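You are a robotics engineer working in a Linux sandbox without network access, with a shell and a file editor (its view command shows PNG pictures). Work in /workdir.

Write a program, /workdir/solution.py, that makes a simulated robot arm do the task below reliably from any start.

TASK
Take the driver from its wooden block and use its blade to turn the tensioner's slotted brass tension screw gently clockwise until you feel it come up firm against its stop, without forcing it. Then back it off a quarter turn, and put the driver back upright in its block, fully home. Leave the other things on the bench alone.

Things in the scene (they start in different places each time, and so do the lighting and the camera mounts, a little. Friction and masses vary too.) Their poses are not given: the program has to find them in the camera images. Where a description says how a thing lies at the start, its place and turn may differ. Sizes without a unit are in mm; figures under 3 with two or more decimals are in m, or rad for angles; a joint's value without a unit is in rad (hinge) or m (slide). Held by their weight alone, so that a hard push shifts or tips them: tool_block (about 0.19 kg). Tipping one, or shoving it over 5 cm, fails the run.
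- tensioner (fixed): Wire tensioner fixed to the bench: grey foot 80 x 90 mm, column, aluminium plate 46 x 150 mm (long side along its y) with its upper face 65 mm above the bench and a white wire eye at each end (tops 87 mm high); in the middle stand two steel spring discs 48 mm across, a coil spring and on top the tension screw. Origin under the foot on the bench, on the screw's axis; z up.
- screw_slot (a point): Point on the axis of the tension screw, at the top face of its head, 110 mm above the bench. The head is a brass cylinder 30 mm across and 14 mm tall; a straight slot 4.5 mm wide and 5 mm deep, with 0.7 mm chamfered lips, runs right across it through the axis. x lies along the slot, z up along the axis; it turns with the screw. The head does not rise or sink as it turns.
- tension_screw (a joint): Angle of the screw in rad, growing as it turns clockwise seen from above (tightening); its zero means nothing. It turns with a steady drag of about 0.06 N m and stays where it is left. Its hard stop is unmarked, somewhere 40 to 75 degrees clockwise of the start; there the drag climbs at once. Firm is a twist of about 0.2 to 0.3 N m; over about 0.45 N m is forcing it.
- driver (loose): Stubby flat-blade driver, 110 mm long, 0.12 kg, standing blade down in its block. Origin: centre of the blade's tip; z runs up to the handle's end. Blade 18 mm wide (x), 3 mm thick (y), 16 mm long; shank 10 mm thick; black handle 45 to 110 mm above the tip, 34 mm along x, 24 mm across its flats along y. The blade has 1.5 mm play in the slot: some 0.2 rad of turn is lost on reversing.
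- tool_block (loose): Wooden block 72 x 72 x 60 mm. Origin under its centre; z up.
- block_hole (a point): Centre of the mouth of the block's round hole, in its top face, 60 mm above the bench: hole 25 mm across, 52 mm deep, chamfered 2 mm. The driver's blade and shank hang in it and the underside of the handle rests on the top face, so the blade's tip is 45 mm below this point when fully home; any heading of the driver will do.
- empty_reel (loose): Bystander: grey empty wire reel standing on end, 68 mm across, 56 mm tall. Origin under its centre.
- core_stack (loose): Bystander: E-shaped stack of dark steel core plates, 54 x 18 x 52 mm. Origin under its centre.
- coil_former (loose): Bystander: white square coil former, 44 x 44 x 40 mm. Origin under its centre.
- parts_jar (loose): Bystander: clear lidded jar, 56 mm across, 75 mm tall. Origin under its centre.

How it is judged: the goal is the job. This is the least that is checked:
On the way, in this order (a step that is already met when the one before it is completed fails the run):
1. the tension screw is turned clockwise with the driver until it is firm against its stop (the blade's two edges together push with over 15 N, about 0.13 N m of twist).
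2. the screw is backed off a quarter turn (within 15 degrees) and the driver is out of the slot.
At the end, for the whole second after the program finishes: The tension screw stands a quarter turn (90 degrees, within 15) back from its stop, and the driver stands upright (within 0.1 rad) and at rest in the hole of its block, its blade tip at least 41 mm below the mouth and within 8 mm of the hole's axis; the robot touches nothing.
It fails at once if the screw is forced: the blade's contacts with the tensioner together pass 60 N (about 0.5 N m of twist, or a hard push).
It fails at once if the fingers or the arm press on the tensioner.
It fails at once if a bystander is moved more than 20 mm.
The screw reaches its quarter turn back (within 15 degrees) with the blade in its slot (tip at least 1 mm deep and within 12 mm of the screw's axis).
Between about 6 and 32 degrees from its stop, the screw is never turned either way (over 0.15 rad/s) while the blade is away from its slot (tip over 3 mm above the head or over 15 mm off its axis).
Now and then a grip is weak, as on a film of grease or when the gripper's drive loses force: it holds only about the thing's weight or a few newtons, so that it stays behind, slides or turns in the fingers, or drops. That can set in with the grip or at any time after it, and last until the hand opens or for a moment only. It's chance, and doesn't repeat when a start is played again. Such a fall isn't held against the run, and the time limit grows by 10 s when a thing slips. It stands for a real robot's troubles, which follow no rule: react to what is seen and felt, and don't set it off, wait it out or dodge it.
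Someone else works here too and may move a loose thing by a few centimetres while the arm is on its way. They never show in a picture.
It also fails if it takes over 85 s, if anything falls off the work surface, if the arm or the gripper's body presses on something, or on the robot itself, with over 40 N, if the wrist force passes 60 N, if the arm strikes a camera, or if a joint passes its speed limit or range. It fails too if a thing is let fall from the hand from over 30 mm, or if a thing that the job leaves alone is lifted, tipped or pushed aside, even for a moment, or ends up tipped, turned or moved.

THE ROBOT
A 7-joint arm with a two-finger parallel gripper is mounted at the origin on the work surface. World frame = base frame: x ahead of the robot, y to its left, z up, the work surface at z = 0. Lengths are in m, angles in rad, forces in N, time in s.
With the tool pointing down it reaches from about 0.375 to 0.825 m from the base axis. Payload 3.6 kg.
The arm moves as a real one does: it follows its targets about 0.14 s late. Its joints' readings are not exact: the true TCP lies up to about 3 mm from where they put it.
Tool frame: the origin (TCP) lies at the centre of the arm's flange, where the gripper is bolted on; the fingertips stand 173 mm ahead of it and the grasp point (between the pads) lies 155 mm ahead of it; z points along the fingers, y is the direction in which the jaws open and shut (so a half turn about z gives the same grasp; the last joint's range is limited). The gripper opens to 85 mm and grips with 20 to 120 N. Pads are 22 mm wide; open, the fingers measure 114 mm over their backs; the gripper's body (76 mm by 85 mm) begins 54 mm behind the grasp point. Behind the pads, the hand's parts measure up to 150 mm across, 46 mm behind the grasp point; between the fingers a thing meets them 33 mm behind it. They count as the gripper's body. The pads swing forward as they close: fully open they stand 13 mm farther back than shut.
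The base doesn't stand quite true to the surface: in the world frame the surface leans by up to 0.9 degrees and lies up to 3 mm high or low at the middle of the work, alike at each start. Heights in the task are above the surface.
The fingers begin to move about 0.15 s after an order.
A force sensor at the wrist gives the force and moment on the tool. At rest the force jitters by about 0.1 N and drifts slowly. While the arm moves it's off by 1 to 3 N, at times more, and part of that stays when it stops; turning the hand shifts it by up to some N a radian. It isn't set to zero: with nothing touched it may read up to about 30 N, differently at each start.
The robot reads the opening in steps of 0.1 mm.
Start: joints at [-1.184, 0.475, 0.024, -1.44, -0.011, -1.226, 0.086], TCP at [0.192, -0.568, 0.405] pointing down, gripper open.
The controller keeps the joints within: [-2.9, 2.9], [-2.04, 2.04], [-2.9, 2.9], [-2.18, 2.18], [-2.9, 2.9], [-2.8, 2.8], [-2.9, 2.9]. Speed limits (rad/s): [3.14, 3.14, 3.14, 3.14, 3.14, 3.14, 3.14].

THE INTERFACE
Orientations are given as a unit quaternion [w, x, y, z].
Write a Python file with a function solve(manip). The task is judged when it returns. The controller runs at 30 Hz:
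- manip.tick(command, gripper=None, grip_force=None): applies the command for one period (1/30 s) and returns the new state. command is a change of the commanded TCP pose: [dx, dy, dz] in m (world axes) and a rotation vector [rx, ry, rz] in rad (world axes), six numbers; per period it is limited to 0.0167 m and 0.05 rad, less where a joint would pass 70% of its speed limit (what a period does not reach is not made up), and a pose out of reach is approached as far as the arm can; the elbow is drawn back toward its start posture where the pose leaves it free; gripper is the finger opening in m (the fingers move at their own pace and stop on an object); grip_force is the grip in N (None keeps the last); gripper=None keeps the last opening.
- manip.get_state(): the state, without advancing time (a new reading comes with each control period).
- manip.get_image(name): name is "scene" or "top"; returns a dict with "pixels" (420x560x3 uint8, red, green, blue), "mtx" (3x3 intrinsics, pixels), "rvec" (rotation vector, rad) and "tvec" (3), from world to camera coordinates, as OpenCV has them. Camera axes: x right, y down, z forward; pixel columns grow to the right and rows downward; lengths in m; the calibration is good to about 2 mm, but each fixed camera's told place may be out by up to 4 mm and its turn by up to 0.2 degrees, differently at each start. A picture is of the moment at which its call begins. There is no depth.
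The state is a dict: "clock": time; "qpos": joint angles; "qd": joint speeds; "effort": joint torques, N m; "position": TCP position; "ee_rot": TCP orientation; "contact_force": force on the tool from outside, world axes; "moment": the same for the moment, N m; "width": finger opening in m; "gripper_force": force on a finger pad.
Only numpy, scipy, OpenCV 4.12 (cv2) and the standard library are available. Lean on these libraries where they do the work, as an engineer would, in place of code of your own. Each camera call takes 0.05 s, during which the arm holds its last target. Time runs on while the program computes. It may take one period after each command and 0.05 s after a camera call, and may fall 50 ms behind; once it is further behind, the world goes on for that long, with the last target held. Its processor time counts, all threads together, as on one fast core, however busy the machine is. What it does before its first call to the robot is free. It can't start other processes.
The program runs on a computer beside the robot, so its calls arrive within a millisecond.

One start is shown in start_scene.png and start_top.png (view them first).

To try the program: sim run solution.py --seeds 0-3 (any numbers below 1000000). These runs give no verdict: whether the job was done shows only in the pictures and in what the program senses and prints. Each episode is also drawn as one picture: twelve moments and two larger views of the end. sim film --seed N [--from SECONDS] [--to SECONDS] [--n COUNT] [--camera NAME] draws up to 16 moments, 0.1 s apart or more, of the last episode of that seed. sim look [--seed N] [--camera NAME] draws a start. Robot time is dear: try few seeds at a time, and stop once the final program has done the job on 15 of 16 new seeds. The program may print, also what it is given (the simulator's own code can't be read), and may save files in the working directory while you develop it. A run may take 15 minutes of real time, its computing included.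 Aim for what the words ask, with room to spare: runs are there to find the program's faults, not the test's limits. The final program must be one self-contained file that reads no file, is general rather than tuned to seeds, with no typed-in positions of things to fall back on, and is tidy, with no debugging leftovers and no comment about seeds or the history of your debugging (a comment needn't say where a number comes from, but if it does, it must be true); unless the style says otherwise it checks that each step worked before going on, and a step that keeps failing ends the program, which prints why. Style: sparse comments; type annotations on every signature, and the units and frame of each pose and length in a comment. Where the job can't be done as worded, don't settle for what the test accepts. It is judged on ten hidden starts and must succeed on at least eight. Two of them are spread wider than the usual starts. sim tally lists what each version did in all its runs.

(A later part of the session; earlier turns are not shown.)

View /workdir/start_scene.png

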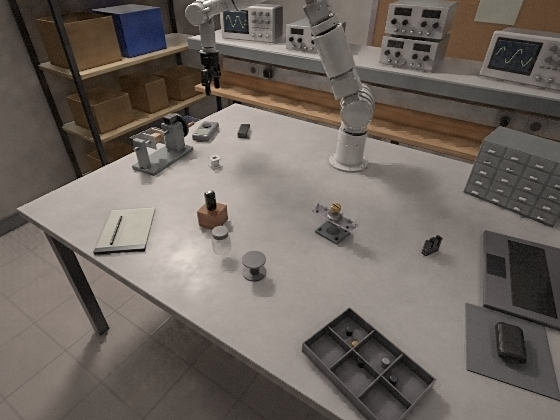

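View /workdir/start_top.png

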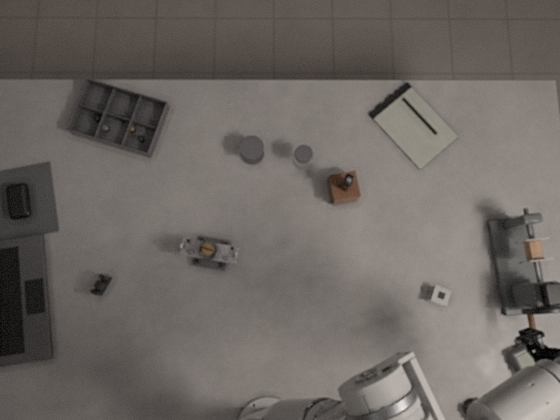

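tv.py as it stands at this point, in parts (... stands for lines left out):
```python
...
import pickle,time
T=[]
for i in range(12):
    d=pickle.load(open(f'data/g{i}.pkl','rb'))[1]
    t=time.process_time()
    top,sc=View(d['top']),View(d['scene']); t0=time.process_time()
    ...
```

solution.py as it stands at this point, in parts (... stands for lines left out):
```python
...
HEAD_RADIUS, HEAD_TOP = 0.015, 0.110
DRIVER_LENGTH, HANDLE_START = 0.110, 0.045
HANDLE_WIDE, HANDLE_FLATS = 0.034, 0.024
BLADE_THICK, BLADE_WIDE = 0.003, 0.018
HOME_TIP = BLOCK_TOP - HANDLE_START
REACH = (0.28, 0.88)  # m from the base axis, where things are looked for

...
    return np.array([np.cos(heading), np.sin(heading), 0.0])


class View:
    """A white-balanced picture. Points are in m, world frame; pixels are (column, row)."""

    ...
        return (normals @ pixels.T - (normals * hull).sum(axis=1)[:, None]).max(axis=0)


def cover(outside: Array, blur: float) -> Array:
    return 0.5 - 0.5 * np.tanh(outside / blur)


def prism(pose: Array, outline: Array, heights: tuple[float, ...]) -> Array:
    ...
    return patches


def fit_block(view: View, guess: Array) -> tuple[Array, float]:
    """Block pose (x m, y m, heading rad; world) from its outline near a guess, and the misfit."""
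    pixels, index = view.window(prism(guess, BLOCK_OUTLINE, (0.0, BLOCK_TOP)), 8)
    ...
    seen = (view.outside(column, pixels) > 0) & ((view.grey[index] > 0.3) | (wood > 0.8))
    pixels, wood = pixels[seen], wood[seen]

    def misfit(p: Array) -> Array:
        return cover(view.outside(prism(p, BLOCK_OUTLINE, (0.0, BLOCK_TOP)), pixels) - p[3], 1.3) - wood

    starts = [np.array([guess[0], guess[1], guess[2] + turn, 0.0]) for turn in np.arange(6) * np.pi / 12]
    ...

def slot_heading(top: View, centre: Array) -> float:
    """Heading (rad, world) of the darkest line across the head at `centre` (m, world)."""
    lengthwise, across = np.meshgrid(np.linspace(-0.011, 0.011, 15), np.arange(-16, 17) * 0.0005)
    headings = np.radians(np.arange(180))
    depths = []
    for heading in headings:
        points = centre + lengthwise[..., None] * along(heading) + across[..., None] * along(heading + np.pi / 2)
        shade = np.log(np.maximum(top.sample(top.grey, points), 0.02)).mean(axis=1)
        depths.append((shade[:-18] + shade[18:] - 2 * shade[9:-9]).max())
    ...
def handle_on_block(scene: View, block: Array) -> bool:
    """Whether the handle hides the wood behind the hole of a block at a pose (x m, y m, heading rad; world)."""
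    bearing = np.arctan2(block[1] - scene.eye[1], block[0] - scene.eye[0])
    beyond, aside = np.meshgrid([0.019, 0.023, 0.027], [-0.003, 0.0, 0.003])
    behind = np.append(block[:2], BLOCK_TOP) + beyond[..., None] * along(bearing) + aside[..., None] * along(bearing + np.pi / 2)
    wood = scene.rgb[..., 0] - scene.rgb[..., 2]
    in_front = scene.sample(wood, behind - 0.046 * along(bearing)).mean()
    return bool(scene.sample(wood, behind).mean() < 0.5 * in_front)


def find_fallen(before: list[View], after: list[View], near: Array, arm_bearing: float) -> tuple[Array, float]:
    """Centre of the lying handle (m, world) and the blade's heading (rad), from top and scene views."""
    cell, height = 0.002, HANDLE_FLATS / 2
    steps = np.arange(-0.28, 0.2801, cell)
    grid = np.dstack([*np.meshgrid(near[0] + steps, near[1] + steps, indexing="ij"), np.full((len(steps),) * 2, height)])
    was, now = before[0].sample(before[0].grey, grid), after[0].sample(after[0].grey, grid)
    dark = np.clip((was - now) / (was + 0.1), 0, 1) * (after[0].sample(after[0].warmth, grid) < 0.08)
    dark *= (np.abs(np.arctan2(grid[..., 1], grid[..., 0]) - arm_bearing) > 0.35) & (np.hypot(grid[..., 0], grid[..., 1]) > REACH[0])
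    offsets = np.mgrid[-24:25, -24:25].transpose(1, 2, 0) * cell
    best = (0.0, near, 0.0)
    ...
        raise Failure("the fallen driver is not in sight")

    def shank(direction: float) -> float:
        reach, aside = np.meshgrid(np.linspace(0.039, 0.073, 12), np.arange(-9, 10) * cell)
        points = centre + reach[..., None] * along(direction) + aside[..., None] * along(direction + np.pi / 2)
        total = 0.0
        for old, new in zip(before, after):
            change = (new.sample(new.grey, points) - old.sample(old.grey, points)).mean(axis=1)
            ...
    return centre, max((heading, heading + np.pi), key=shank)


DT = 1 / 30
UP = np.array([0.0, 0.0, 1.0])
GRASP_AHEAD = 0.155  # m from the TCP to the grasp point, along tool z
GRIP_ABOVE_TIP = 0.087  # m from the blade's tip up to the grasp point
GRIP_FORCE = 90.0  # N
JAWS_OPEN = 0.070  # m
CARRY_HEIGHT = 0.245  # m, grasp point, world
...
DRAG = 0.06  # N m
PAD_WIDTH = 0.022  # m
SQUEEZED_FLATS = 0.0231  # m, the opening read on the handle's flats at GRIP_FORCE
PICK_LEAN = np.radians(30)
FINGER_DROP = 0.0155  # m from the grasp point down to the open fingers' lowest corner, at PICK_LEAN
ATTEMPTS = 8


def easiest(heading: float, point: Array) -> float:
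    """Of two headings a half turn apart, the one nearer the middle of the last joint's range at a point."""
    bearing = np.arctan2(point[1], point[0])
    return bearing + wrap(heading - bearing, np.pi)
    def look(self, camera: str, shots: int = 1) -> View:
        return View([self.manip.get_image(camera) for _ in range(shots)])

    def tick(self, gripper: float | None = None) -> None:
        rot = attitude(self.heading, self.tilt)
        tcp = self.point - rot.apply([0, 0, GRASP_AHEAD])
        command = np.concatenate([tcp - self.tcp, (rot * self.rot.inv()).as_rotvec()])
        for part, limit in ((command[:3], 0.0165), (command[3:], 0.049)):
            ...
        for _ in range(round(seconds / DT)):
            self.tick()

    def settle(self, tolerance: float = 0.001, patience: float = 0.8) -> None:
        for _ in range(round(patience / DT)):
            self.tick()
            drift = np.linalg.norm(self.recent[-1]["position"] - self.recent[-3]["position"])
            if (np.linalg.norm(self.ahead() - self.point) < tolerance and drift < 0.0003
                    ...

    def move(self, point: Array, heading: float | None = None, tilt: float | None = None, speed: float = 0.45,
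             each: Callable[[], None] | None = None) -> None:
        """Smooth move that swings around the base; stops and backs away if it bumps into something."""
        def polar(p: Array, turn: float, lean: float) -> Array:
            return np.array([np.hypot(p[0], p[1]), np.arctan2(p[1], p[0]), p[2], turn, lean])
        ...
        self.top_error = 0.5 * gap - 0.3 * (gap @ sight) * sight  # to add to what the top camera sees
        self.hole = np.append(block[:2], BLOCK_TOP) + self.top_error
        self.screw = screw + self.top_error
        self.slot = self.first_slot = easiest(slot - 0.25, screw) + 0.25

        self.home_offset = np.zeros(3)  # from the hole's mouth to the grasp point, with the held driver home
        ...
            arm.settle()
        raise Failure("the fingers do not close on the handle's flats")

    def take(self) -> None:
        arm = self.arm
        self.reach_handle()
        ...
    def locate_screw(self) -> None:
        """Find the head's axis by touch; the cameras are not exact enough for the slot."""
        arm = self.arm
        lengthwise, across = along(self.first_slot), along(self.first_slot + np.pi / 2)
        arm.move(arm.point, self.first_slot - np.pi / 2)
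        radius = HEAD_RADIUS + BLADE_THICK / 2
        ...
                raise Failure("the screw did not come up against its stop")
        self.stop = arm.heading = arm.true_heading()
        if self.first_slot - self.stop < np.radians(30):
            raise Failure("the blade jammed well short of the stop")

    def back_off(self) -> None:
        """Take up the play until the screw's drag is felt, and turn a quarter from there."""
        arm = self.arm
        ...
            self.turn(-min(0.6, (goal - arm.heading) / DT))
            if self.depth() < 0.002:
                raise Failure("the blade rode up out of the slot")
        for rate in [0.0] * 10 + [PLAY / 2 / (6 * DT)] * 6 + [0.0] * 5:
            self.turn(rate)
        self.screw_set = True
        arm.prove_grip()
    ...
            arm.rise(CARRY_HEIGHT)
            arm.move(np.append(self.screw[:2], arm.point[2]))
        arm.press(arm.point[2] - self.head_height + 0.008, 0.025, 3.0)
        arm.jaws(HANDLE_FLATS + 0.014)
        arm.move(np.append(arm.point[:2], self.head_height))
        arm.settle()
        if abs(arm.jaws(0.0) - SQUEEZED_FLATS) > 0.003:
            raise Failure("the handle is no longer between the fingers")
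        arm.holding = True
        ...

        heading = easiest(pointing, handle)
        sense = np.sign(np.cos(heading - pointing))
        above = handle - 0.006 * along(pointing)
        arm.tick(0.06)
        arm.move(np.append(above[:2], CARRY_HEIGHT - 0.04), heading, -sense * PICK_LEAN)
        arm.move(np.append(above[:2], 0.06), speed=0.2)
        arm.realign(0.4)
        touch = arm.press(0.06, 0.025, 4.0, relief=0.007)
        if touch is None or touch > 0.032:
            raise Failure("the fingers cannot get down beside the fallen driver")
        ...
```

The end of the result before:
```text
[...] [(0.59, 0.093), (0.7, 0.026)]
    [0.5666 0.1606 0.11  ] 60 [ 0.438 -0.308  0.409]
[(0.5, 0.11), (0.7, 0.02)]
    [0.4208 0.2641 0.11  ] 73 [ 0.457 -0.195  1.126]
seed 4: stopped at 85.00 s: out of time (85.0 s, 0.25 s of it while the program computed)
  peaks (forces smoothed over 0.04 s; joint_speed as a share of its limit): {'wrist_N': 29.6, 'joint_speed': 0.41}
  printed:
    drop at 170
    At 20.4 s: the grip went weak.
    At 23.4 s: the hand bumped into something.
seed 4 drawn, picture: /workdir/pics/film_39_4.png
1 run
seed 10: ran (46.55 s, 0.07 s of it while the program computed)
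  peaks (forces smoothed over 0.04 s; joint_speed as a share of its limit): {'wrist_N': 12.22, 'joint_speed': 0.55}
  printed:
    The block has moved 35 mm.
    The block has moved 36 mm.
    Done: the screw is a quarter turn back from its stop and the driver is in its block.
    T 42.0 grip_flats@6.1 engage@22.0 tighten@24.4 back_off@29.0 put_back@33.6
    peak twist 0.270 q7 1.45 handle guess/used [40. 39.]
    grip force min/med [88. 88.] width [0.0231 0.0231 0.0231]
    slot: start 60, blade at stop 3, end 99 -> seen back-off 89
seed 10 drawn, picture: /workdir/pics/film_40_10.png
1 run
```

```bash
cd /workdir; sim film --seed 4 --from 20 --to 35 --n 16; python3 pl.py data/r4.pkl 19 40
```

View /workdir/pl.png

View /workdir/pics/film_39_4.png

```text
picture: /workdir/pics/part_2_4.png
```

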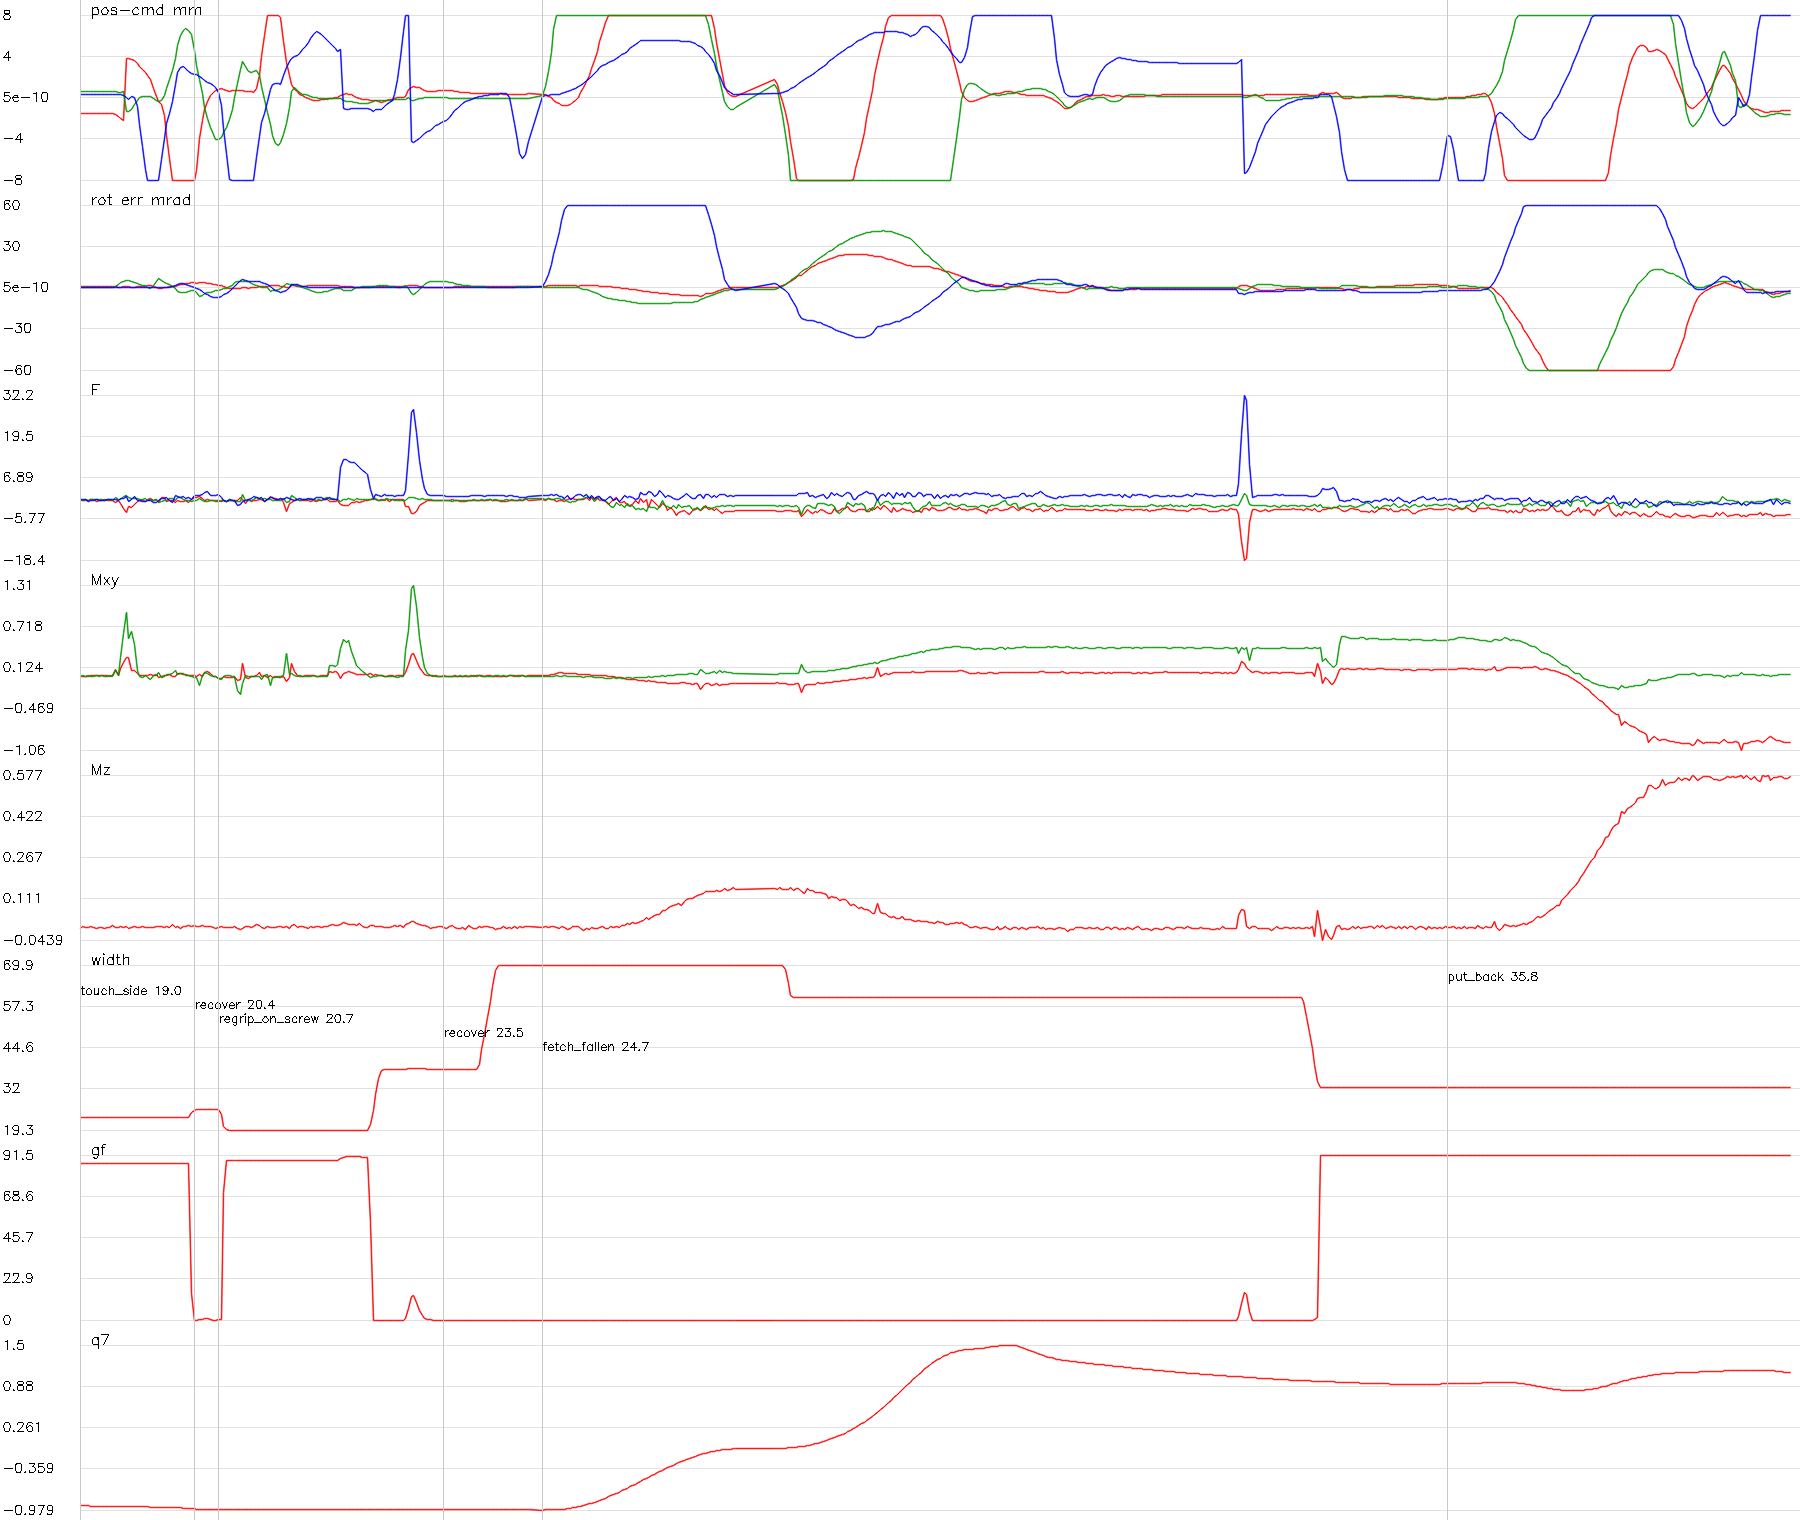

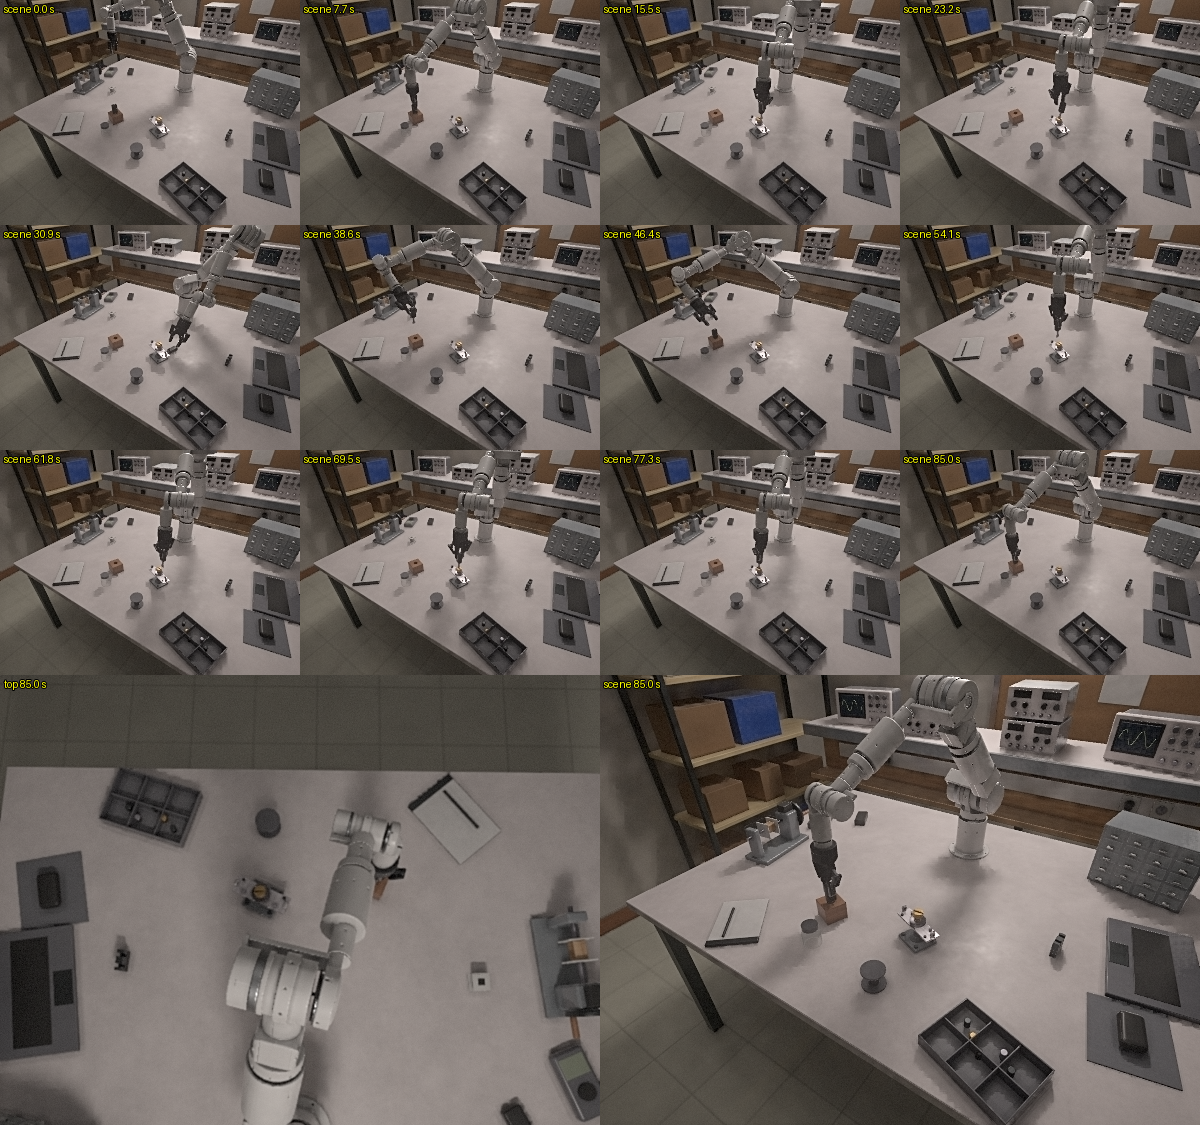

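```bash
cd /workdir; python3 - <<'E'
s=open('ctl.py').read()
def rep(a,b):
    global s
    assert s.count(a)==1,(a,s.count(a)); s=s.replace(a,b)
rep('''        arm.jaws(HANDLE_FLATS + 0.014)
        arm.move(np.append(arm.point[:2], self.head_height))
        arm.settle()
''','''        arm.jaws(HANDLE_FLATS + 0.004)
        arm.move(np.append(arm.point[:2], self.head_height), speed=0.05)
        arm.jaws(HANDLE_FLATS + 0.014)
''')
rep("arm.press(0.06, 0.025, 4.0, relief=0.007)","arm.press(0.06, 0.03, 4.0, relief=0.007, slow_below=0.028)")
rep('''            raise Failure("the blade jammed well short of the stop")
''','''            raise Failure("the blade jammed well short of the stop")
        print(f"Firm at {self.moment()[2]:.2f} N m after {np.degrees(self.first_slot - self.stop):.0f} degrees.")
''')
rep('''        for rate in [0.0] * 10 + [PLAY / 2 / (6 * DT)] * 6 + [0.0] * 5:
''','''        # Let the hand catch up, then centre the blade in its play so that it lifts out freely.
        for rate in [0.0] * 10 + [PLAY / 2 / (6 * DT)] * 6 + [0.0] * 5:
''')
rep('''    def take(self) -> None:''','''    def take(self) -> None:''')
rep("GRIP_FORCE = 90.0  # N","GRIP_FORCE = 90.0  # N")
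rep("DT = 1 / 30\n","DT = 1 / 30  # s\n")
rep("PICK_LEAN = np.radians(30)","PICK_LEAN = np.radians(30)  # rad from upright, of the hand picking up a fallen driver")
rep('''    def settle(self, tolerance: float = 0.001, patience: float = 0.8) -> None:
''','''    def settle(self, tolerance: float = 0.001, patience: float = 0.8) -> None:
        """Wait up to `patience` s for the grasp point to rest within `tolerance` m of its target."""
''')
rep('''"""Smooth move that swings around the base; stops and backs away if it bumps into something."""''','''"""Swing smoothly around the base to a point (m, world) at up to `speed` m/s; backs away from a bump."""''')
rep('''    def tick(self, gripper: float | None = None) -> None:
''','''    def tick(self, gripper: float | None = None) -> None:
        """Command the target for one period, with an opening (m) if given, and watch the grip."""
''')
rep('''"""Of two headings a half turn apart, the one nearer the middle of the last joint's range at a point."""''','''"""Of two headings (rad) a half turn apart, the one that turns the last joint less at a point (m, world)."""''')
rep("        self.slot = self.first_slot = easiest","        # The headings that the work needs centre on 0.25 rad clockwise of the slot.\n        self.slot = self.first_slot = easiest")
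rep("        lengthwise, across = along(self.first_slot)","        lengthwise, across = along(self.first_slot)")
rep("        above = handle - 0.006 * along(pointing)\n","        above = handle - 0.006 * along(pointing)  # the leant pads grip ahead of the grasp point\n")
open('ctl.py','w').write(s)
s=open('vis.py').read()
s='''"""Snug the tensioner's screw with the driver, back it off a quarter turn and put the driver away.

The cameras place the block, the screw and its slot to some mm; the blade then finds the screw's
axis by touch. The world frame is the robot's base frame; headings are in rad from its x axis.
"""
'''+s
rep('''    behind = np.append(block[:2], BLOCK_TOP) + beyond[..., None] * along(bearing) + aside[..., None] * along(bearing + np.pi / 2)
''','''    behind = patch(np.append(block[:2], BLOCK_TOP), bearing, beyond, aside)
''')
rep("    beyond, aside = np.meshgrid([0.019, 0.023, 0.027], [-0.003, 0.0, 0.003])\n","    beyond, aside = np.linspace(0.019, 0.027, 3), np.linspace(-0.003, 0.003, 3)\n")
rep("    lengthwise, across = np.meshgrid(np.linspace(-0.011, 0.011, 15), np.arange(-16, 17) * 0.0005)\n","")
rep("points = centre + lengthwise[..., None] * along(heading) + across[..., None] * along(heading + np.pi / 2)","points = patch(centre, heading, np.linspace(-0.011, 0.011, 15), np.arange(-16, 17) * 0.0005)")
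rep('''        reach, aside = np.meshgrid(np.linspace(0.039, 0.073, 12), np.arange(-9, 10) * cell)
        points = centre + reach[..., None] * along(direction) + aside[..., None] * along(direction + np.pi / 2)
''','''        """Strength of a new thin line beyond the handle's end at a heading (rad)."""
        points = patch(centre, direction, np.linspace(0.039, 0.073, 12), np.arange(-9, 10) * cell)
''')
rep('''class View:''','''def patch(centre: Array, heading: float, lengthwise: Array, across: Array) -> Array:
    """Level grid of points (m, world) at offsets (m) from a centre; each row runs along the heading."""
    ahead, aside = np.meshgrid(lengthwise, across)
    return centre + ahead[..., None] * along(heading) + aside[..., None] * along(heading + np.pi / 2)


class View:''')
rep("def cover(outside: Array, blur: float) -> Array:\n",'def cover(outside: Array, blur: float) -> Array:\n    """Soft mask: 1 inside an outline, 0 outside."""\n')
rep('''def find_fallen(before: list[View], after: list[View], near: Array, arm_bearing: float) -> tuple[Array, float]:
    """Centre of the lying handle (m, world) and the blade's heading (rad), from top and scene views."""''','''def find_fallen(before: list[View], after: list[View], near: Array, arm_bearing: float) -> tuple[Array, float]:
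    """Centre of the lying handle (m, world) and the blade's heading (rad), from (top, scene) pairs of views.

    Looks around the point `near` (m, world), except where the arm stands, at `arm_bearing` rad.
    """''')
rep('''    grid = np.dstack([*np.meshgrid(near[0] + steps, near[1] + steps, indexing="ij"), np.full((len(steps),) * 2, height)])
''','''    xs, ys = np.meshgrid(near[0] + steps, near[1] + steps, indexing="ij")
    grid = np.dstack([xs, ys, np.full_like(xs, height)])
''')
rep("(np.abs(np.arctan2(grid[..., 1], grid[..., 0]) - arm_bearing) > 0.35) & (np.hypot(grid[..., 0], grid[..., 1]) > REACH[0])","(np.abs(np.arctan2(ys, xs) - arm_bearing) > 0.35) & (np.hypot(xs, ys) > REACH[0])")
rep("BLADE_THICK, BLADE_WIDE = 0.003, 0.018","BLADE_THICK = 0.003")
rep("HOME_TIP = BLOCK_TOP - HANDLE_START","HOME_TIP = BLOCK_TOP - HANDLE_START  # height of the blade's tip with the driver home")
rep('''def fit_block(view: View, guess: Array) -> tuple[Array, float]:''','''def fit_block(view: View, guess: Array) -> tuple[Array, float]:''')
rep("    def misfit(p: Array) -> Array:\n","    def misfit(p: Array) -> Array:  # p is the pose and the outline's swelling in px\n")
open('vis.py','w').write(s)
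E
cat vis.py ctl.py > solution.py; awk 'length>120{print FILENAME": "FNR}' solution.py; python3 -m pyflakes solution.py; sed -n '265,$p' solution.py; python3 - <<'E'
import pickle
from solution import *
for i in (0,3,9):
    d=pickle.load(open(f'data/g{i}.pkl','rb'))[1]; top,sc=View(d['top'][:3]),View(d['scene'][:2]); s,h=find_screw(top,sc); print(s.round(4),round(np.degrees(h)),handle_on_block(sc,find_block(sc,find_block(top))))
log,ims=pickle.load(open('data/r4.pkl','rb')); k=[i for i,x in enumerate(ims) if x[1]=='top'][1]
print(find_fallen([View([ims[0][2]]),View([ims[1][2]])],[View([ims[k][2]]),View([ims[k+1][2]])],np.array([.58,.1,.2]),-.73))
E
```

```text

    return centre, max((heading, heading + np.pi), key=shank)


DT = 1 / 30  # s
UP = np.array([0.0, 0.0, 1.0])
GRASP_AHEAD = 0.155  # m from the TCP to the grasp point, along tool z
GRIP_ABOVE_TIP = 0.087  # m from the blade's tip up to the grasp point
GRIP_FORCE = 90.0  # N
JAWS_OPEN = 0.070  # m
CARRY_HEIGHT = 0.245  # m, grasp point, world
HOVER_HEIGHT = 0.168  # m, grasp point, world, with the fingers clear of the standing handle
SIDE_STIFFNESS = 6000.0  # N/m of the held driver's tip, across the blade
FIRM_TWIST = 0.22  # N m
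PLAY = 0.22  # rad lost on reversing
DRAG = 0.06  # N m
PAD_WIDTH = 0.022  # m
SQUEEZED_FLATS = 0.0231  # m, the opening read on the handle's flats at GRIP_FORCE
PICK_LEAN = np.radians(30)  # rad from upright, of the hand picking up a fallen driver
FINGER_DROP = 0.0155  # m from the grasp point down to the open fingers' lowest corner, at PICK_LEAN
ATTEMPTS = 8


class Slip(Failure):
    """The grip on the driver has given way."""


def attitude(heading: float, tilt: float) -> Rotation:
    """Hand pointing down with tool x at `heading` (rad, world), leant by `tilt` (rad) about its jaw axis."""
    return Rotation.from_euler("xyz", [np.pi, tilt, heading])


def easiest(heading: float, point: Array) -> float:
    """Of two headings (rad) a half turn apart, the one that turns the last joint less at a point (m, world)."""
    bearing = np.arctan2(point[1], point[0])
    return bearing + wrap(heading - bearing, np.pi)


class Arm:
    """Moves the grasp point (m, world) and the hand's heading and tilt (rad)."""

    def __init__(self, manip: Any) -> None:
        self.manip = manip
        self.state = manip.get_state()
        self.recent = deque([self.state], maxlen=6)
        self.holding = False
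        self.firm_width: float | None = None  # m, while the grip is known to be sound
        self.tcp, self.rot = np.array(self.state["position"]), self.rotation()  # as commanded, world
        self.point, self.heading, self.tilt = self.ahead(), self.rot.as_euler("xyz")[2], 0.0

    def realign(self, rest: float) -> None:
        """Rest `rest` s and make up for the offset from the commanded pose, which the controller does not report."""
        self.wait(rest)
        goal = (self.point, self.heading, self.tilt)
        self.tcp, self.rot = np.array(self.state["position"]), self.rotation()
        self.point, self.heading, self.tilt = self.ahead(), self.true_heading(), self.rot.as_euler("xyz")[1]
        self.move(*goal)

    def rotation(self) -> Rotation:
        return Rotation.from_quat(np.roll(self.state["ee_rot"], -1))

    def ahead(self, length: float = 0.0) -> Array:
        """Measured point (m, world) `length` m beyond the grasp point."""
        return self.state["position"] + self.rotation().apply([0, 0, GRASP_AHEAD + length])

    def true_heading(self) -> float:
        return self.heading + wrap(self.rotation().as_euler("xyz")[2] - self.heading, 2 * np.pi)

    def mean(self, key: str, count: int = 6) -> Array:
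        return np.mean([state[key] for state in self.recent][-count:], axis=0)

    def look(self, camera: str, shots: int = 1) -> View:
        return View([self.manip.get_image(camera) for _ in range(shots)])

    def tick(self, gripper: float | None = None) -> None:
        """Command the target for one period, with an opening (m) if given, and watch the grip."""
        rot = attitude(self.heading, self.tilt)
        tcp = self.point - rot.apply([0, 0, GRASP_AHEAD])
        command = np.concatenate([tcp - self.tcp, (rot * self.rot.inv()).as_rotvec()])
        for part, limit in ((command[:3], 0.0165), (command[3:], 0.049)):
            part *= limit / max(np.linalg.norm(part), limit)
        self.tcp, self.rot = self.tcp + command[:3], Rotation.from_rotvec(command[3:]) * self.rot
        self.state = self.manip.tick(command, gripper=gripper, grip_force=GRIP_FORCE)
        self.recent.append(self.state)
        width = self.state["width"]
        if self.holding and width < HANDLE_FLATS - 0.006:
            self.holding, self.firm_width = False, None
            raise Slip("the driver slipped out of the fingers")
        if self.firm_width and (self.state["gripper_force"] < GRIP_FORCE / 2 or abs(width - self.firm_width) > 0.002):
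            self.firm_width = None
            raise Slip("the grip went weak")

    def wait(self, seconds: float) -> None:
        for _ in range(round(seconds / DT)):
            self.tick()

    def settle(self, tolerance: float = 0.001, patience: float = 0.8) -> None:
        """Wait up to `patience` s for the grasp point to rest within `tolerance` m of its target."""
        for _ in range(round(patience / DT)):
            self.tick()
            drift = np.linalg.norm(self.recent[-1]["position"] - self.recent[-3]["position"])
            if (np.linalg.norm(self.ahead() - self.point) < tolerance and drift < 0.0003
                    and abs(self.true_heading() - self.heading) < 0.01):
                return

    def move(self, point: Array, heading: float | None = None, tilt: float | None = None, speed: float = 0.45,
             each: Callable[[], None] | None = None) -> None:
        """Swing smoothly around the base to a point (m, world) at up to `speed` m/s; backs away from a bump."""
        def polar(p: Array, turn: float, lean: float) -> Array:
            return np.array([np.hypot(p[0], p[1]), np.arctan2(p[1], p[0]), p[2], turn, lean])

        start = polar(self.point, self.heading, self.tilt)
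        span = polar(point, self.heading if heading is None else heading, self.tilt if tilt is None else tilt) - start
        length = np.linalg.norm([span[0], span[1] * (start[0] + max(span[0], 0)), span[2]]) + GRASP_AHEAD * abs(span[4])
        turn = max(np.hypot(span[3], span[4]) / 1.4, (abs(span[3] - span[1]) + abs(span[4])) / 1.8)
        count = int(max(np.pi / 2 * max(length / speed, turn), np.sqrt(5 * length / 0.9)) / DT) + 1
        force = self.mean("contact_force")
        for share in 0.5 - 0.5 * np.cos(np.pi * np.arange(1, count + 1) / count):
            radius, bearing, height, self.heading, self.tilt = start + share * span
            self.point = radius * along(bearing) + height * UP
            self.tick()
            push = self.state["contact_force"] - force
            force = force + 0.05 * push
            if push[2] > 12 or np.linalg.norm(push[:2]) > 12:
                self.point = self.ahead() + 0.004 * push / np.linalg.norm(push)
                self.wait(0.4)
                raise Failure("the hand bumped into something")
            if each:
                each()

    def press(self, travel: float, speed: float, force: float, relief: float = 0.001,
              slow_below: float = -np.inf) -> float | None:
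        """Go down up to `travel` m until pushed back by `force` N, then ease off by `relief` m.

        Gives the grasp point's height (m, world) at contact. Creeps below the height `slow_below`.
        """
        rest = self.mean("contact_force")[2]
        floor = self.point[2] - travel
        late = 0
        while late < 8:
            late += self.point[2] <= floor
            step = DT * (0.012 if self.point[2] < slow_below else speed)
            self.point = np.append(self.point[:2], max(self.point[2] - step, floor))
            self.tick()
            if self.state["contact_force"][2] - rest > force:
                height = self.ahead()[2]
                self.point[2] += np.clip(height - self.point[2], 3 * step, 0.008) + relief
                self.wait(0.2)
                return height
        return None

    def tip_force(self, moment: Array) -> Array:
        """Level force (N, world) on the hanging driver's tip that gives a wrist moment (N m, world)."""
        return np.array([-moment[1], moment[0], 0.0]) / (GRASP_AHEAD + GRIP_ABOVE_TIP)

    def feel(self, direction: Array, travel: float) -> Array:
        """Move sideways up to `travel` m until the blade touches; gives the tip's place (m, world) there."""
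        rest = self.mean("moment", 3)
        touching = 0
        for _ in range(round(travel / (0.015 * DT))):
            self.point = self.point + 0.015 * DT * direction
            self.tick()
            push = -self.tip_force(self.state["moment"] - rest) @ direction
            touching = touching + 1 if push > 0.8 else 0
            if touching == 2:
                tip = self.ahead(GRIP_ABOVE_TIP) - direction * push / SIDE_STIFFNESS
                self.point = self.point - 0.006 * direction
                self.wait(0.15)
                return tip
        raise Failure("the blade did not find the side of the screw")

    def jaws(self, opening: float) -> float:
        """Set the fingers and wait for them to stop; gives the opening (m)."""
        self.holding, self.firm_width = False, None
        self.tick(opening)
        self.wait(0.25)
        for _ in range(45):
            self.tick()
            if abs(self.recent[-1]["width"] - self.recent[-4]["width"]) < 0.00025:
                break
        return self.state["width"]

    def rise(self, height: float, speed: float = 0.2) -> None:
        """Go straight up to at least `height` (m, world)."""
        self.move(np.append(self.point[:2], max(height, self.point[2])), speed=speed)

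    def prove_grip(self) -> float:
        """Push the held driver onto what it stands on to see that it stays put; gives the grasp point's height."""
        start = self.ahead()[2]
        height = self.press(0.005, 0.015, 7.0)
        if height is None or start - height > 0.003 or self.state["gripper_force"] < GRIP_FORCE / 2:
            self.firm_width = None
            raise Slip("the handle slides in the fingers")
        self.holding, self.firm_width = True, self.state["width"]
        return height


class Job:
    """The steps of the task and what is known so far. Places are in m and headings in rad, world frame."""

    def __init__(self, manip: Any) -> None:
        self.arm = Arm(manip)
        top, scene = self.first_views = [self.arm.look("top", 3), self.arm.look("scene", 2)]
        block = find_block(top)
        self.block_seen = find_block(scene, block)  # pose as the scene camera has it
        headings = np.radians(np.arange(0, 180, 10))
        misfits = handle_misfits(top, block, headings) * handle_misfits(scene, self.block_seen, headings)
        self.handle_heading = float(headings[misfits.argmin()])
        screw, slot = find_screw(top, scene)

        # The cameras disagree by some mm. Across its line of sight the oblique one is as good as the other.
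        sight = along(np.arctan2(block[1] - scene.eye[1], block[0] - scene.eye[0]))
        gap = np.append(self.block_seen[:2] - block[:2], 0.0)
        self.top_error = 0.5 * gap - 0.3 * (gap @ sight) * sight  # to add to what the top camera sees
        self.hole = np.append(block[:2], BLOCK_TOP) + self.top_error
        self.screw = screw + self.top_error
        # The headings that the work needs centre on 0.25 rad clockwise of the slot.
        self.slot = self.first_slot = easiest(slot - 0.25, screw) + 0.25

        self.home_offset = np.zeros(3)  # from the hole's mouth to the grasp point, with the held driver home
        self.home_attitude = (0.0, 0.0)  # the hand's heading and tilt then
        self.head_height = HEAD_TOP + GRIP_ABOVE_TIP  # of the grasp point with the blade on the head
        self.moment_bias = np.zeros((3, 3))  # N m; factors of 1, cos(heading) and sin(heading)
        self.rest_force = 0.0  # N upward, with the driver hanging free
        self.stop = 0.0  # hand's heading with the screw firm
        self.lost_at: Array | None = None  # where the hand was when the driver fell
        self.screw_located = False
        self.screw_set = False

    def block_moved(self, tolerance: float = 0.0025) -> bool:
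        """Look at the block again and follow it if it has moved more than `tolerance` m."""
        seen = find_block(self.arm.look("scene"), self.block_seen)
        shift, turn = seen[:2] - self.block_seen[:2], wrap(seen[2] - self.block_seen[2], np.pi / 2)
        if np.linalg.norm(shift) < tolerance:
            return False
        print(f"The block has moved {1000 * np.linalg.norm(shift):.0f} mm.")
        self.hole[:2] += shift
        self.handle_heading += turn
        self.block_seen = seen
        return True

    def driver_home(self) -> bool:
        self.block_moved()
        return handle_on_block(self.arm.look("scene", 2), self.block_seen)

    def reach_handle(self) -> None:
        """Bring the open fingers around the standing handle."""
        arm = self.arm
        arm.tick(JAWS_OPEN)
        arm.move(np.append(self.hole[:2], HOVER_HEIGHT), easiest(self.handle_heading, self.hole), 0.0)
        arm.realign(0.3)
        for _ in range(4):
            if self.block_moved():
                arm.move(np.append(self.hole[:2], HOVER_HEIGHT), easiest(self.handle_heading, self.hole))
                continue
            arm.move(np.append(self.hole[:2], HOME_TIP + GRIP_ABOVE_TIP), speed=0.08)
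            arm.realign(0.9)
            if not self.block_moved(0.005):
                return
            arm.rise(HOVER_HEIGHT)
            arm.move(np.append(self.hole[:2], HOVER_HEIGHT), easiest(self.handle_heading, self.hole))
        raise Failure("the block keeps moving")

    def grip_flats(self) -> None:
        """Close on the handle's flats. A wider grip means it has jammed askew, by an angle that the width tells."""
        arm = self.arm
        sense, last = 1.0, np.inf
        for tries in range(7):
            excess = arm.jaws(0.0) - SQUEEZED_FLATS
            if excess < -0.003:
                raise Failure("the fingers closed on nothing")
            if excess < 0.0006 + 0.0002 * tries:
                return
            if abs(excess - (HANDLE_WIDE - HANDLE_FLATS)) < 0.0012:
                turn, last = np.pi / 2, np.inf
            else:
                sense = sense if excess < last else -sense
                turn, last = sense * min(excess / PAD_WIDTH, 0.6), excess
            arm.jaws(arm.state["width"] + 0.008 if abs(turn) < 0.2 else JAWS_OPEN)
            heading = arm.heading + turn
            arm.move(arm.point, easiest(heading, self.hole) if abs(turn) > 1 else heading)
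            arm.settle()
        raise Failure("the fingers do not close on the handle's flats")

    def take(self) -> None:
        arm = self.arm
        self.reach_handle()
        self.grip_flats()
        self.handle_heading = arm.heading
        self.home_offset = (arm.prove_grip() - BLOCK_TOP) * UP
        self.home_attitude = (arm.heading, 0.0)
        arm.rise(CARRY_HEIGHT)

    def touch_top(self) -> None:
        """Find the head's top with the blade lying across the slot."""
        arm = self.arm
        heading = self.first_slot - (np.pi / 2 if self.first_slot - self.slot < np.pi / 4 else 0.0)
        arm.rise(CARRY_HEIGHT)
        arm.move(np.append(self.screw[:2], CARRY_HEIGHT), heading)
        expected = HEAD_TOP + HANDLE_START + self.home_offset[2]
        height = arm.press(CARRY_HEIGHT - expected + 0.025, 0.022, 3.0, relief=0.003)
        if height is None:
            raise Failure("the blade did not find the top of the screw")
        if height - expected > 0.018:
            raise Failure("the driver has slid down in the fingers")
        self.head_height = height
        arm.rise(height + 0.009)

    def touch_side(self, side: Array, standoff: float) -> Array:
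        """Touch the head with the flat of the blade from `standoff` m out along `side`; gives the tip's place."""
        arm = self.arm
        beside = self.screw + (HEAD_RADIUS + BLADE_THICK / 2 + standoff) * side
        arm.move(np.append(beside[:2], self.head_height + 0.009))
        arm.move(np.append(beside[:2], self.head_height - 0.007), speed=0.05)
        arm.settle(0.003)
        tip = arm.feel(-side, standoff + 0.018)
        arm.rise(self.head_height + 0.009)
        return tip

    def turn_in_air(self, point: Array, heading: float) -> None:
        """Move to a point and heading, learning on the way how the moment's zero changes with heading."""
        arm = self.arm
        samples = []
        arm.move(point, heading, each=lambda: samples.append([arm.true_heading(), *arm.state["moment"]]))
        headings, moments = np.array(samples)[:, 0], np.array(samples)[:, 1:]
        terms = np.column_stack([np.ones_like(headings), np.cos(headings), np.sin(headings)])
        self.moment_bias = np.linalg.lstsq(terms, moments, rcond=None)[0]

    def locate_screw(self) -> None:
        """Find the head's axis by touch; the cameras are not exact enough for the slot."""
        arm = self.arm
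        lengthwise, across = along(self.first_slot), along(self.first_slot + np.pi / 2)
        arm.move(arm.point, self.first_slot - np.pi / 2)
        radius = HEAD_RADIUS + BLADE_THICK / 2

        self.correct(((self.touch_side(lengthwise, 0.013) - self.screw) @ lengthwise - radius) * lengthwise)
        self.turn_in_air(np.append((self.screw + (radius + 0.013) * across)[:2], arm.point[2]), self.first_slot)
        left = (self.touch_side(across, 0.013) - self.screw) @ across
        self.correct((left - radius) * across)
        right = (self.touch_side(-across, 0.007) - self.screw) @ across
        if abs(right + radius) > 0.003:
            raise Failure("what the blade touched is not as wide as the screw's head")
        self.correct((right + radius) / 2 * across)
        self.screw_located = True

    def correct(self, error: Array) -> None:
        """Shift all that was placed by camera by an error (m, world) found by touch."""
        self.screw += error
        self.hole += error
        self.top_error += error
        # The jaws centred the handle across its flats only; along them it sits off centre by the error.
        flats = along(self.home_attitude[0])
        self.home_offset -= (error @ flats) * flats

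    def moment(self) -> Array:
        """Wrist moment (N m, world) from contact."""
        heading = self.arm.true_heading()
        return self.arm.state["moment"] - np.array([1.0, np.cos(heading), np.sin(heading)]) @ self.moment_bias

    def depth(self) -> float:
        """How far (m) the blade's tip is below the top of the head."""
        return self.head_height - self.arm.ahead()[2]

    def wiggle(self) -> None:
        """Rub the blade lightly over the slot's lips until it drops in, then let it sink."""
        arm = self.arm
        across = along(self.slot + np.pi / 2)
        for time in np.arange(0.0, 6.0, DT):
            if self.depth() > 0.0018:
                break
            spare = 4.0 - (arm.state["contact_force"][2] - self.rest_force)
            aside = (0.0012 + 0.0004 * time) * np.sin(2 * np.pi * time / 2.4)
            arm.point = np.append((self.screw + aside * across)[:2], arm.point[2] - 0.0008 * DT * spare)
            arm.heading = self.slot + (0.1 + 0.03 * time) * np.sin(2 * np.pi * time / 1.0)
            arm.tick()
        arm.point[:2], arm.heading = self.screw[:2], arm.true_heading()
        for _ in range(60):
            if self.depth() > 0.0043:
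                break
            self.turn(np.clip(-4.0 * self.moment()[2], -0.3, 0.3), push=7.0)

    def engage(self) -> None:
        arm = self.arm
        arm.move(np.append(self.screw[:2], self.head_height + 0.006), self.slot)
        arm.settle(0.0007, 0.8)
        self.moment_bias[0] += self.moment() + arm.mean("moment", 4) - arm.state["moment"]
        self.rest_force = arm.mean("contact_force")[2]
        arm.press(0.014, 0.01, 3.0, relief=0.0003)
        if self.depth() < 0.0035:
            self.wiggle()
        if not 0.0035 < self.depth() < 0.0065:
            self.screw_located = False
            raise Failure("the blade does not go into the slot")

    def turn(self, rate: float, push: float = 0.0) -> float:
        """One period of turning clockwise at `rate` rad/s, yielding to loads other than `push` N downward.

        Gives the twist (N m) that resists clockwise turning.
        """
        arm = self.arm
        side = arm.tip_force(self.moment())
        excess = arm.state["contact_force"][2] - self.rest_force - push
        give = side - np.clip(side, -1.0, 1.0) + UP * (2 * excess if push else max(excess - 3.0, 0.0))
        arm.point = arm.point + 0.0005 * DT * give
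        arm.heading -= rate * DT
        arm.tick()
        self.slot = float(np.clip(self.slot, arm.true_heading() - PLAY / 2, arm.true_heading() + PLAY / 2))
        twist = float(self.moment()[2])
        if abs(twist) > 0.36:
            arm.heading = arm.true_heading() + np.sign(twist) * 0.1
            raise Failure("the blade is twisted too hard")
        return twist

    def tighten(self) -> None:
        arm = self.arm
        while self.turn(0.22) < FIRM_TWIST:
            if self.first_slot - arm.heading > np.radians(100):
                raise Failure("the screw did not come up against its stop")
        self.stop = arm.heading = arm.true_heading()
        if self.first_slot - self.stop < np.radians(30):
            raise Failure("the blade jammed well short of the stop")
        print(f"Firm at {self.moment()[2]:.2f} N m after {np.degrees(self.first_slot - self.stop):.0f} degrees.")

    def back_off(self) -> None:
        """Take up the play until the screw's drag is felt, and turn a quarter from there."""
        arm = self.arm
        while self.turn(-0.4) > -DRAG / 2 or arm.true_heading() < self.stop + PLAY / 2:
            if arm.true_heading() > self.stop + 2 * PLAY:
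                raise Failure("the screw does not follow the blade back")
        goal = arm.true_heading() + np.pi / 2
        while arm.heading < goal - 1e-6:
            self.turn(-min(0.6, (goal - arm.heading) / DT))
            if self.depth() < 0.002:
                raise Failure("the blade rode up out of the slot")
        # Let the hand catch up, then centre the blade in its play so that it lifts out freely.
        for rate in [0.0] * 10 + [PLAY / 2 / (6 * DT)] * 6 + [0.0] * 5:
            self.turn(rate)
        self.screw_set = True
        arm.prove_grip()

    def put_back(self) -> None:
        """Lower the driver into the hole and let go, trying to each side if the blade lands on the wood."""
        arm = self.arm
        heading, tilt = self.home_attitude
        clear = HANDLE_START + 0.035
        seat = BLOCK_TOP + self.home_offset[2]
        if np.linalg.norm((arm.point - self.hole - self.home_offset)[:2]) > 0.002:
            arm.rise(CARRY_HEIGHT, speed=0.15)
            arm.move(np.append((self.hole + self.home_offset)[:2], arm.point[2]), heading, tilt)
            if tilt:
                arm.realign(0.6)
        for forward, aside in ((0, 0), (0.007, 0), (-0.007, 0), (0, 0.007), (0, -0.007)):
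            if arm.point[2] > seat + clear:
                offset = self.home_offset + forward * along(heading) + aside * along(heading + np.pi / 2)
                arm.move(self.hole + offset + clear * UP, speed=0.15)
                if self.block_moved():
                    arm.move(self.hole + offset + clear * UP)
            height = arm.press(arm.point[2] - seat + 0.015, 0.03, 4.0, slow_below=seat + 0.003)
            if height is not None and height - seat < 0.033:
                break
            arm.rise(seat + clear + 0.002)
        else:
            raise Failure("the blade does not go into the block's hole")
        across_flats = arm.state["width"] < (HANDLE_FLATS + HANDLE_WIDE) / 2
        self.handle_heading = heading if across_flats else heading + np.pi / 2
        arm.jaws(JAWS_OPEN)
        arm.rise(HOVER_HEIGHT)
        arm.settle(0.003)
        if not self.driver_home():
            raise Failure("the driver is not standing in its block")

    def regrip_on_screw(self) -> None:
        """Stand the driver on the screw's head, where it cannot fall, and grip it afresh."""
        arm = self.arm
        if np.linalg.norm((arm.point - self.screw)[:2]) > 0.006:
            arm.rise(CARRY_HEIGHT)
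            arm.move(np.append(self.screw[:2], arm.point[2]))
        arm.press(arm.point[2] - self.head_height + 0.008, 0.025, 3.0)
        arm.jaws(HANDLE_FLATS + 0.004)
        arm.move(np.append(arm.point[:2], self.head_height), speed=0.05)
        arm.jaws(HANDLE_FLATS + 0.014)
        if abs(arm.jaws(0.0) - SQUEEZED_FLATS) > 0.003:
            raise Failure("the handle is no longer between the fingers")
        arm.holding = True
        arm.prove_grip()

    def fetch_fallen(self) -> None:
        """Pick the lying driver up with the hand leant one way, and stand it in the block leant the other."""
        arm = self.arm
        if self.lost_at is None:
            self.lost_at = arm.point.copy()
        bearing = np.arctan2(self.lost_at[1], self.lost_at[0])
        aside = bearing - np.copysign(0.9, bearing)
        arm.move(0.55 * along(aside) + CARRY_HEIGHT * UP, aside, 0.0)
        arm.settle(0.005)
        views = [arm.look("top", 3), arm.look("scene", 2)]
        handle, pointing = find_fallen(self.first_views, views, self.lost_at, aside)
        handle = handle + self.top_error
        if np.linalg.norm((handle - self.screw)[:2]) < 0.075:
            raise Failure("the fallen driver lies too close to the tensioner to be picked up")

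        heading = easiest(pointing, handle)
        sense = np.sign(np.cos(heading - pointing))
        above = handle - 0.006 * along(pointing)  # the leant pads grip ahead of the grasp point
        arm.tick(0.06)
        arm.move(np.append(above[:2], CARRY_HEIGHT - 0.04), heading, -sense * PICK_LEAN)
        arm.move(np.append(above[:2], 0.06), speed=0.2)
        arm.realign(0.4)
        touch = arm.press(0.06, 0.03, 4.0, relief=0.007, slow_below=0.028)
        if touch is None or touch > 0.032:
            raise Failure("the fingers cannot get down beside the fallen driver")
        arm.settle()
        width = arm.jaws(0.0)
        if not HANDLE_FLATS - 0.003 < width < HANDLE_WIDE + 0.005:
            raise Failure("the fingers missed the fallen driver")
        arm.holding, self.lost_at = True, None
        bench = touch - FINGER_DROP
        thickness = HANDLE_FLATS if width > (HANDLE_FLATS + HANDLE_WIDE) / 2 else HANDLE_WIDE
        over_axis = arm.ahead()[2] - bench - thickness / 2
        arm.rise(CARRY_HEIGHT - 0.04)

        # The fingers point around the base toward the tensioner, which keeps the wrist clear of it.
        bearing = np.arctan2(self.hole[1], self.hole[0])
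        toward = np.sign(np.arctan2(self.screw[1], self.screw[0]) - bearing)
        heading = bearing - sense * toward * np.pi / 2
        self.home_attitude = (heading, sense * (np.pi / 2 - PICK_LEAN))
        self.home_offset = sense * over_axis * along(heading) + ((DRIVER_LENGTH - HANDLE_START) / 2 + 0.006) * UP
        self.put_back()

    def recover(self, failure: Failure) -> None:
        """Get back to the driver either held soundly or standing in its block."""
        arm = self.arm
        arm.wait(0.3)
        if not arm.holding:
            arm.jaws(JAWS_OPEN)
            at_block = np.linalg.norm((arm.point - self.hole)[:2]) < 0.05
            arm.rise(HOVER_HEIGHT if at_block else CARRY_HEIGHT)
            if not self.driver_home():
                self.fetch_fallen()
        elif isinstance(failure, Slip) and np.linalg.norm((arm.point - self.screw)[:2]) < 0.05:
            self.regrip_on_screw()
        else:
            self.put_back()

    def finish(self) -> None:
        """Do what remains of the task."""
        if not self.screw_set:
            if not self.arm.holding:
                self.take()
            self.touch_top()
            if not self.screw_located:
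                self.locate_screw()
            self.engage()
            self.tighten()
            self.back_off()
        if self.arm.holding:
            self.put_back()


def solve(manip: Any) -> None:
    try:
        job = Job(manip)
    except Failure as failure:
        print(f"Giving up: {failure}.")
        return
    trouble = None
    for _ in range(ATTEMPTS):
        try:
            if trouble:
                job.recover(trouble)
            job.finish()
            print("Done: the screw is a quarter turn back from its stop and the driver is in its block.")
            return
        except Failure as failure:
            trouble = failure
            print(f"At {job.arm.state['clock']:.1f} s: {failure}.")
    print(f"Giving up after {ATTEMPTS} attempts: {trouble}.")
[0.5252 0.154  0.11  ] 56 True
[ 0.5234 -0.2496  0.11  ] 85 True
[ 0.6601 -0.2005  0.11  ] 115 True
(array([0.488, 0.144, 0.012]), np.float64(5.934119456780721))
```

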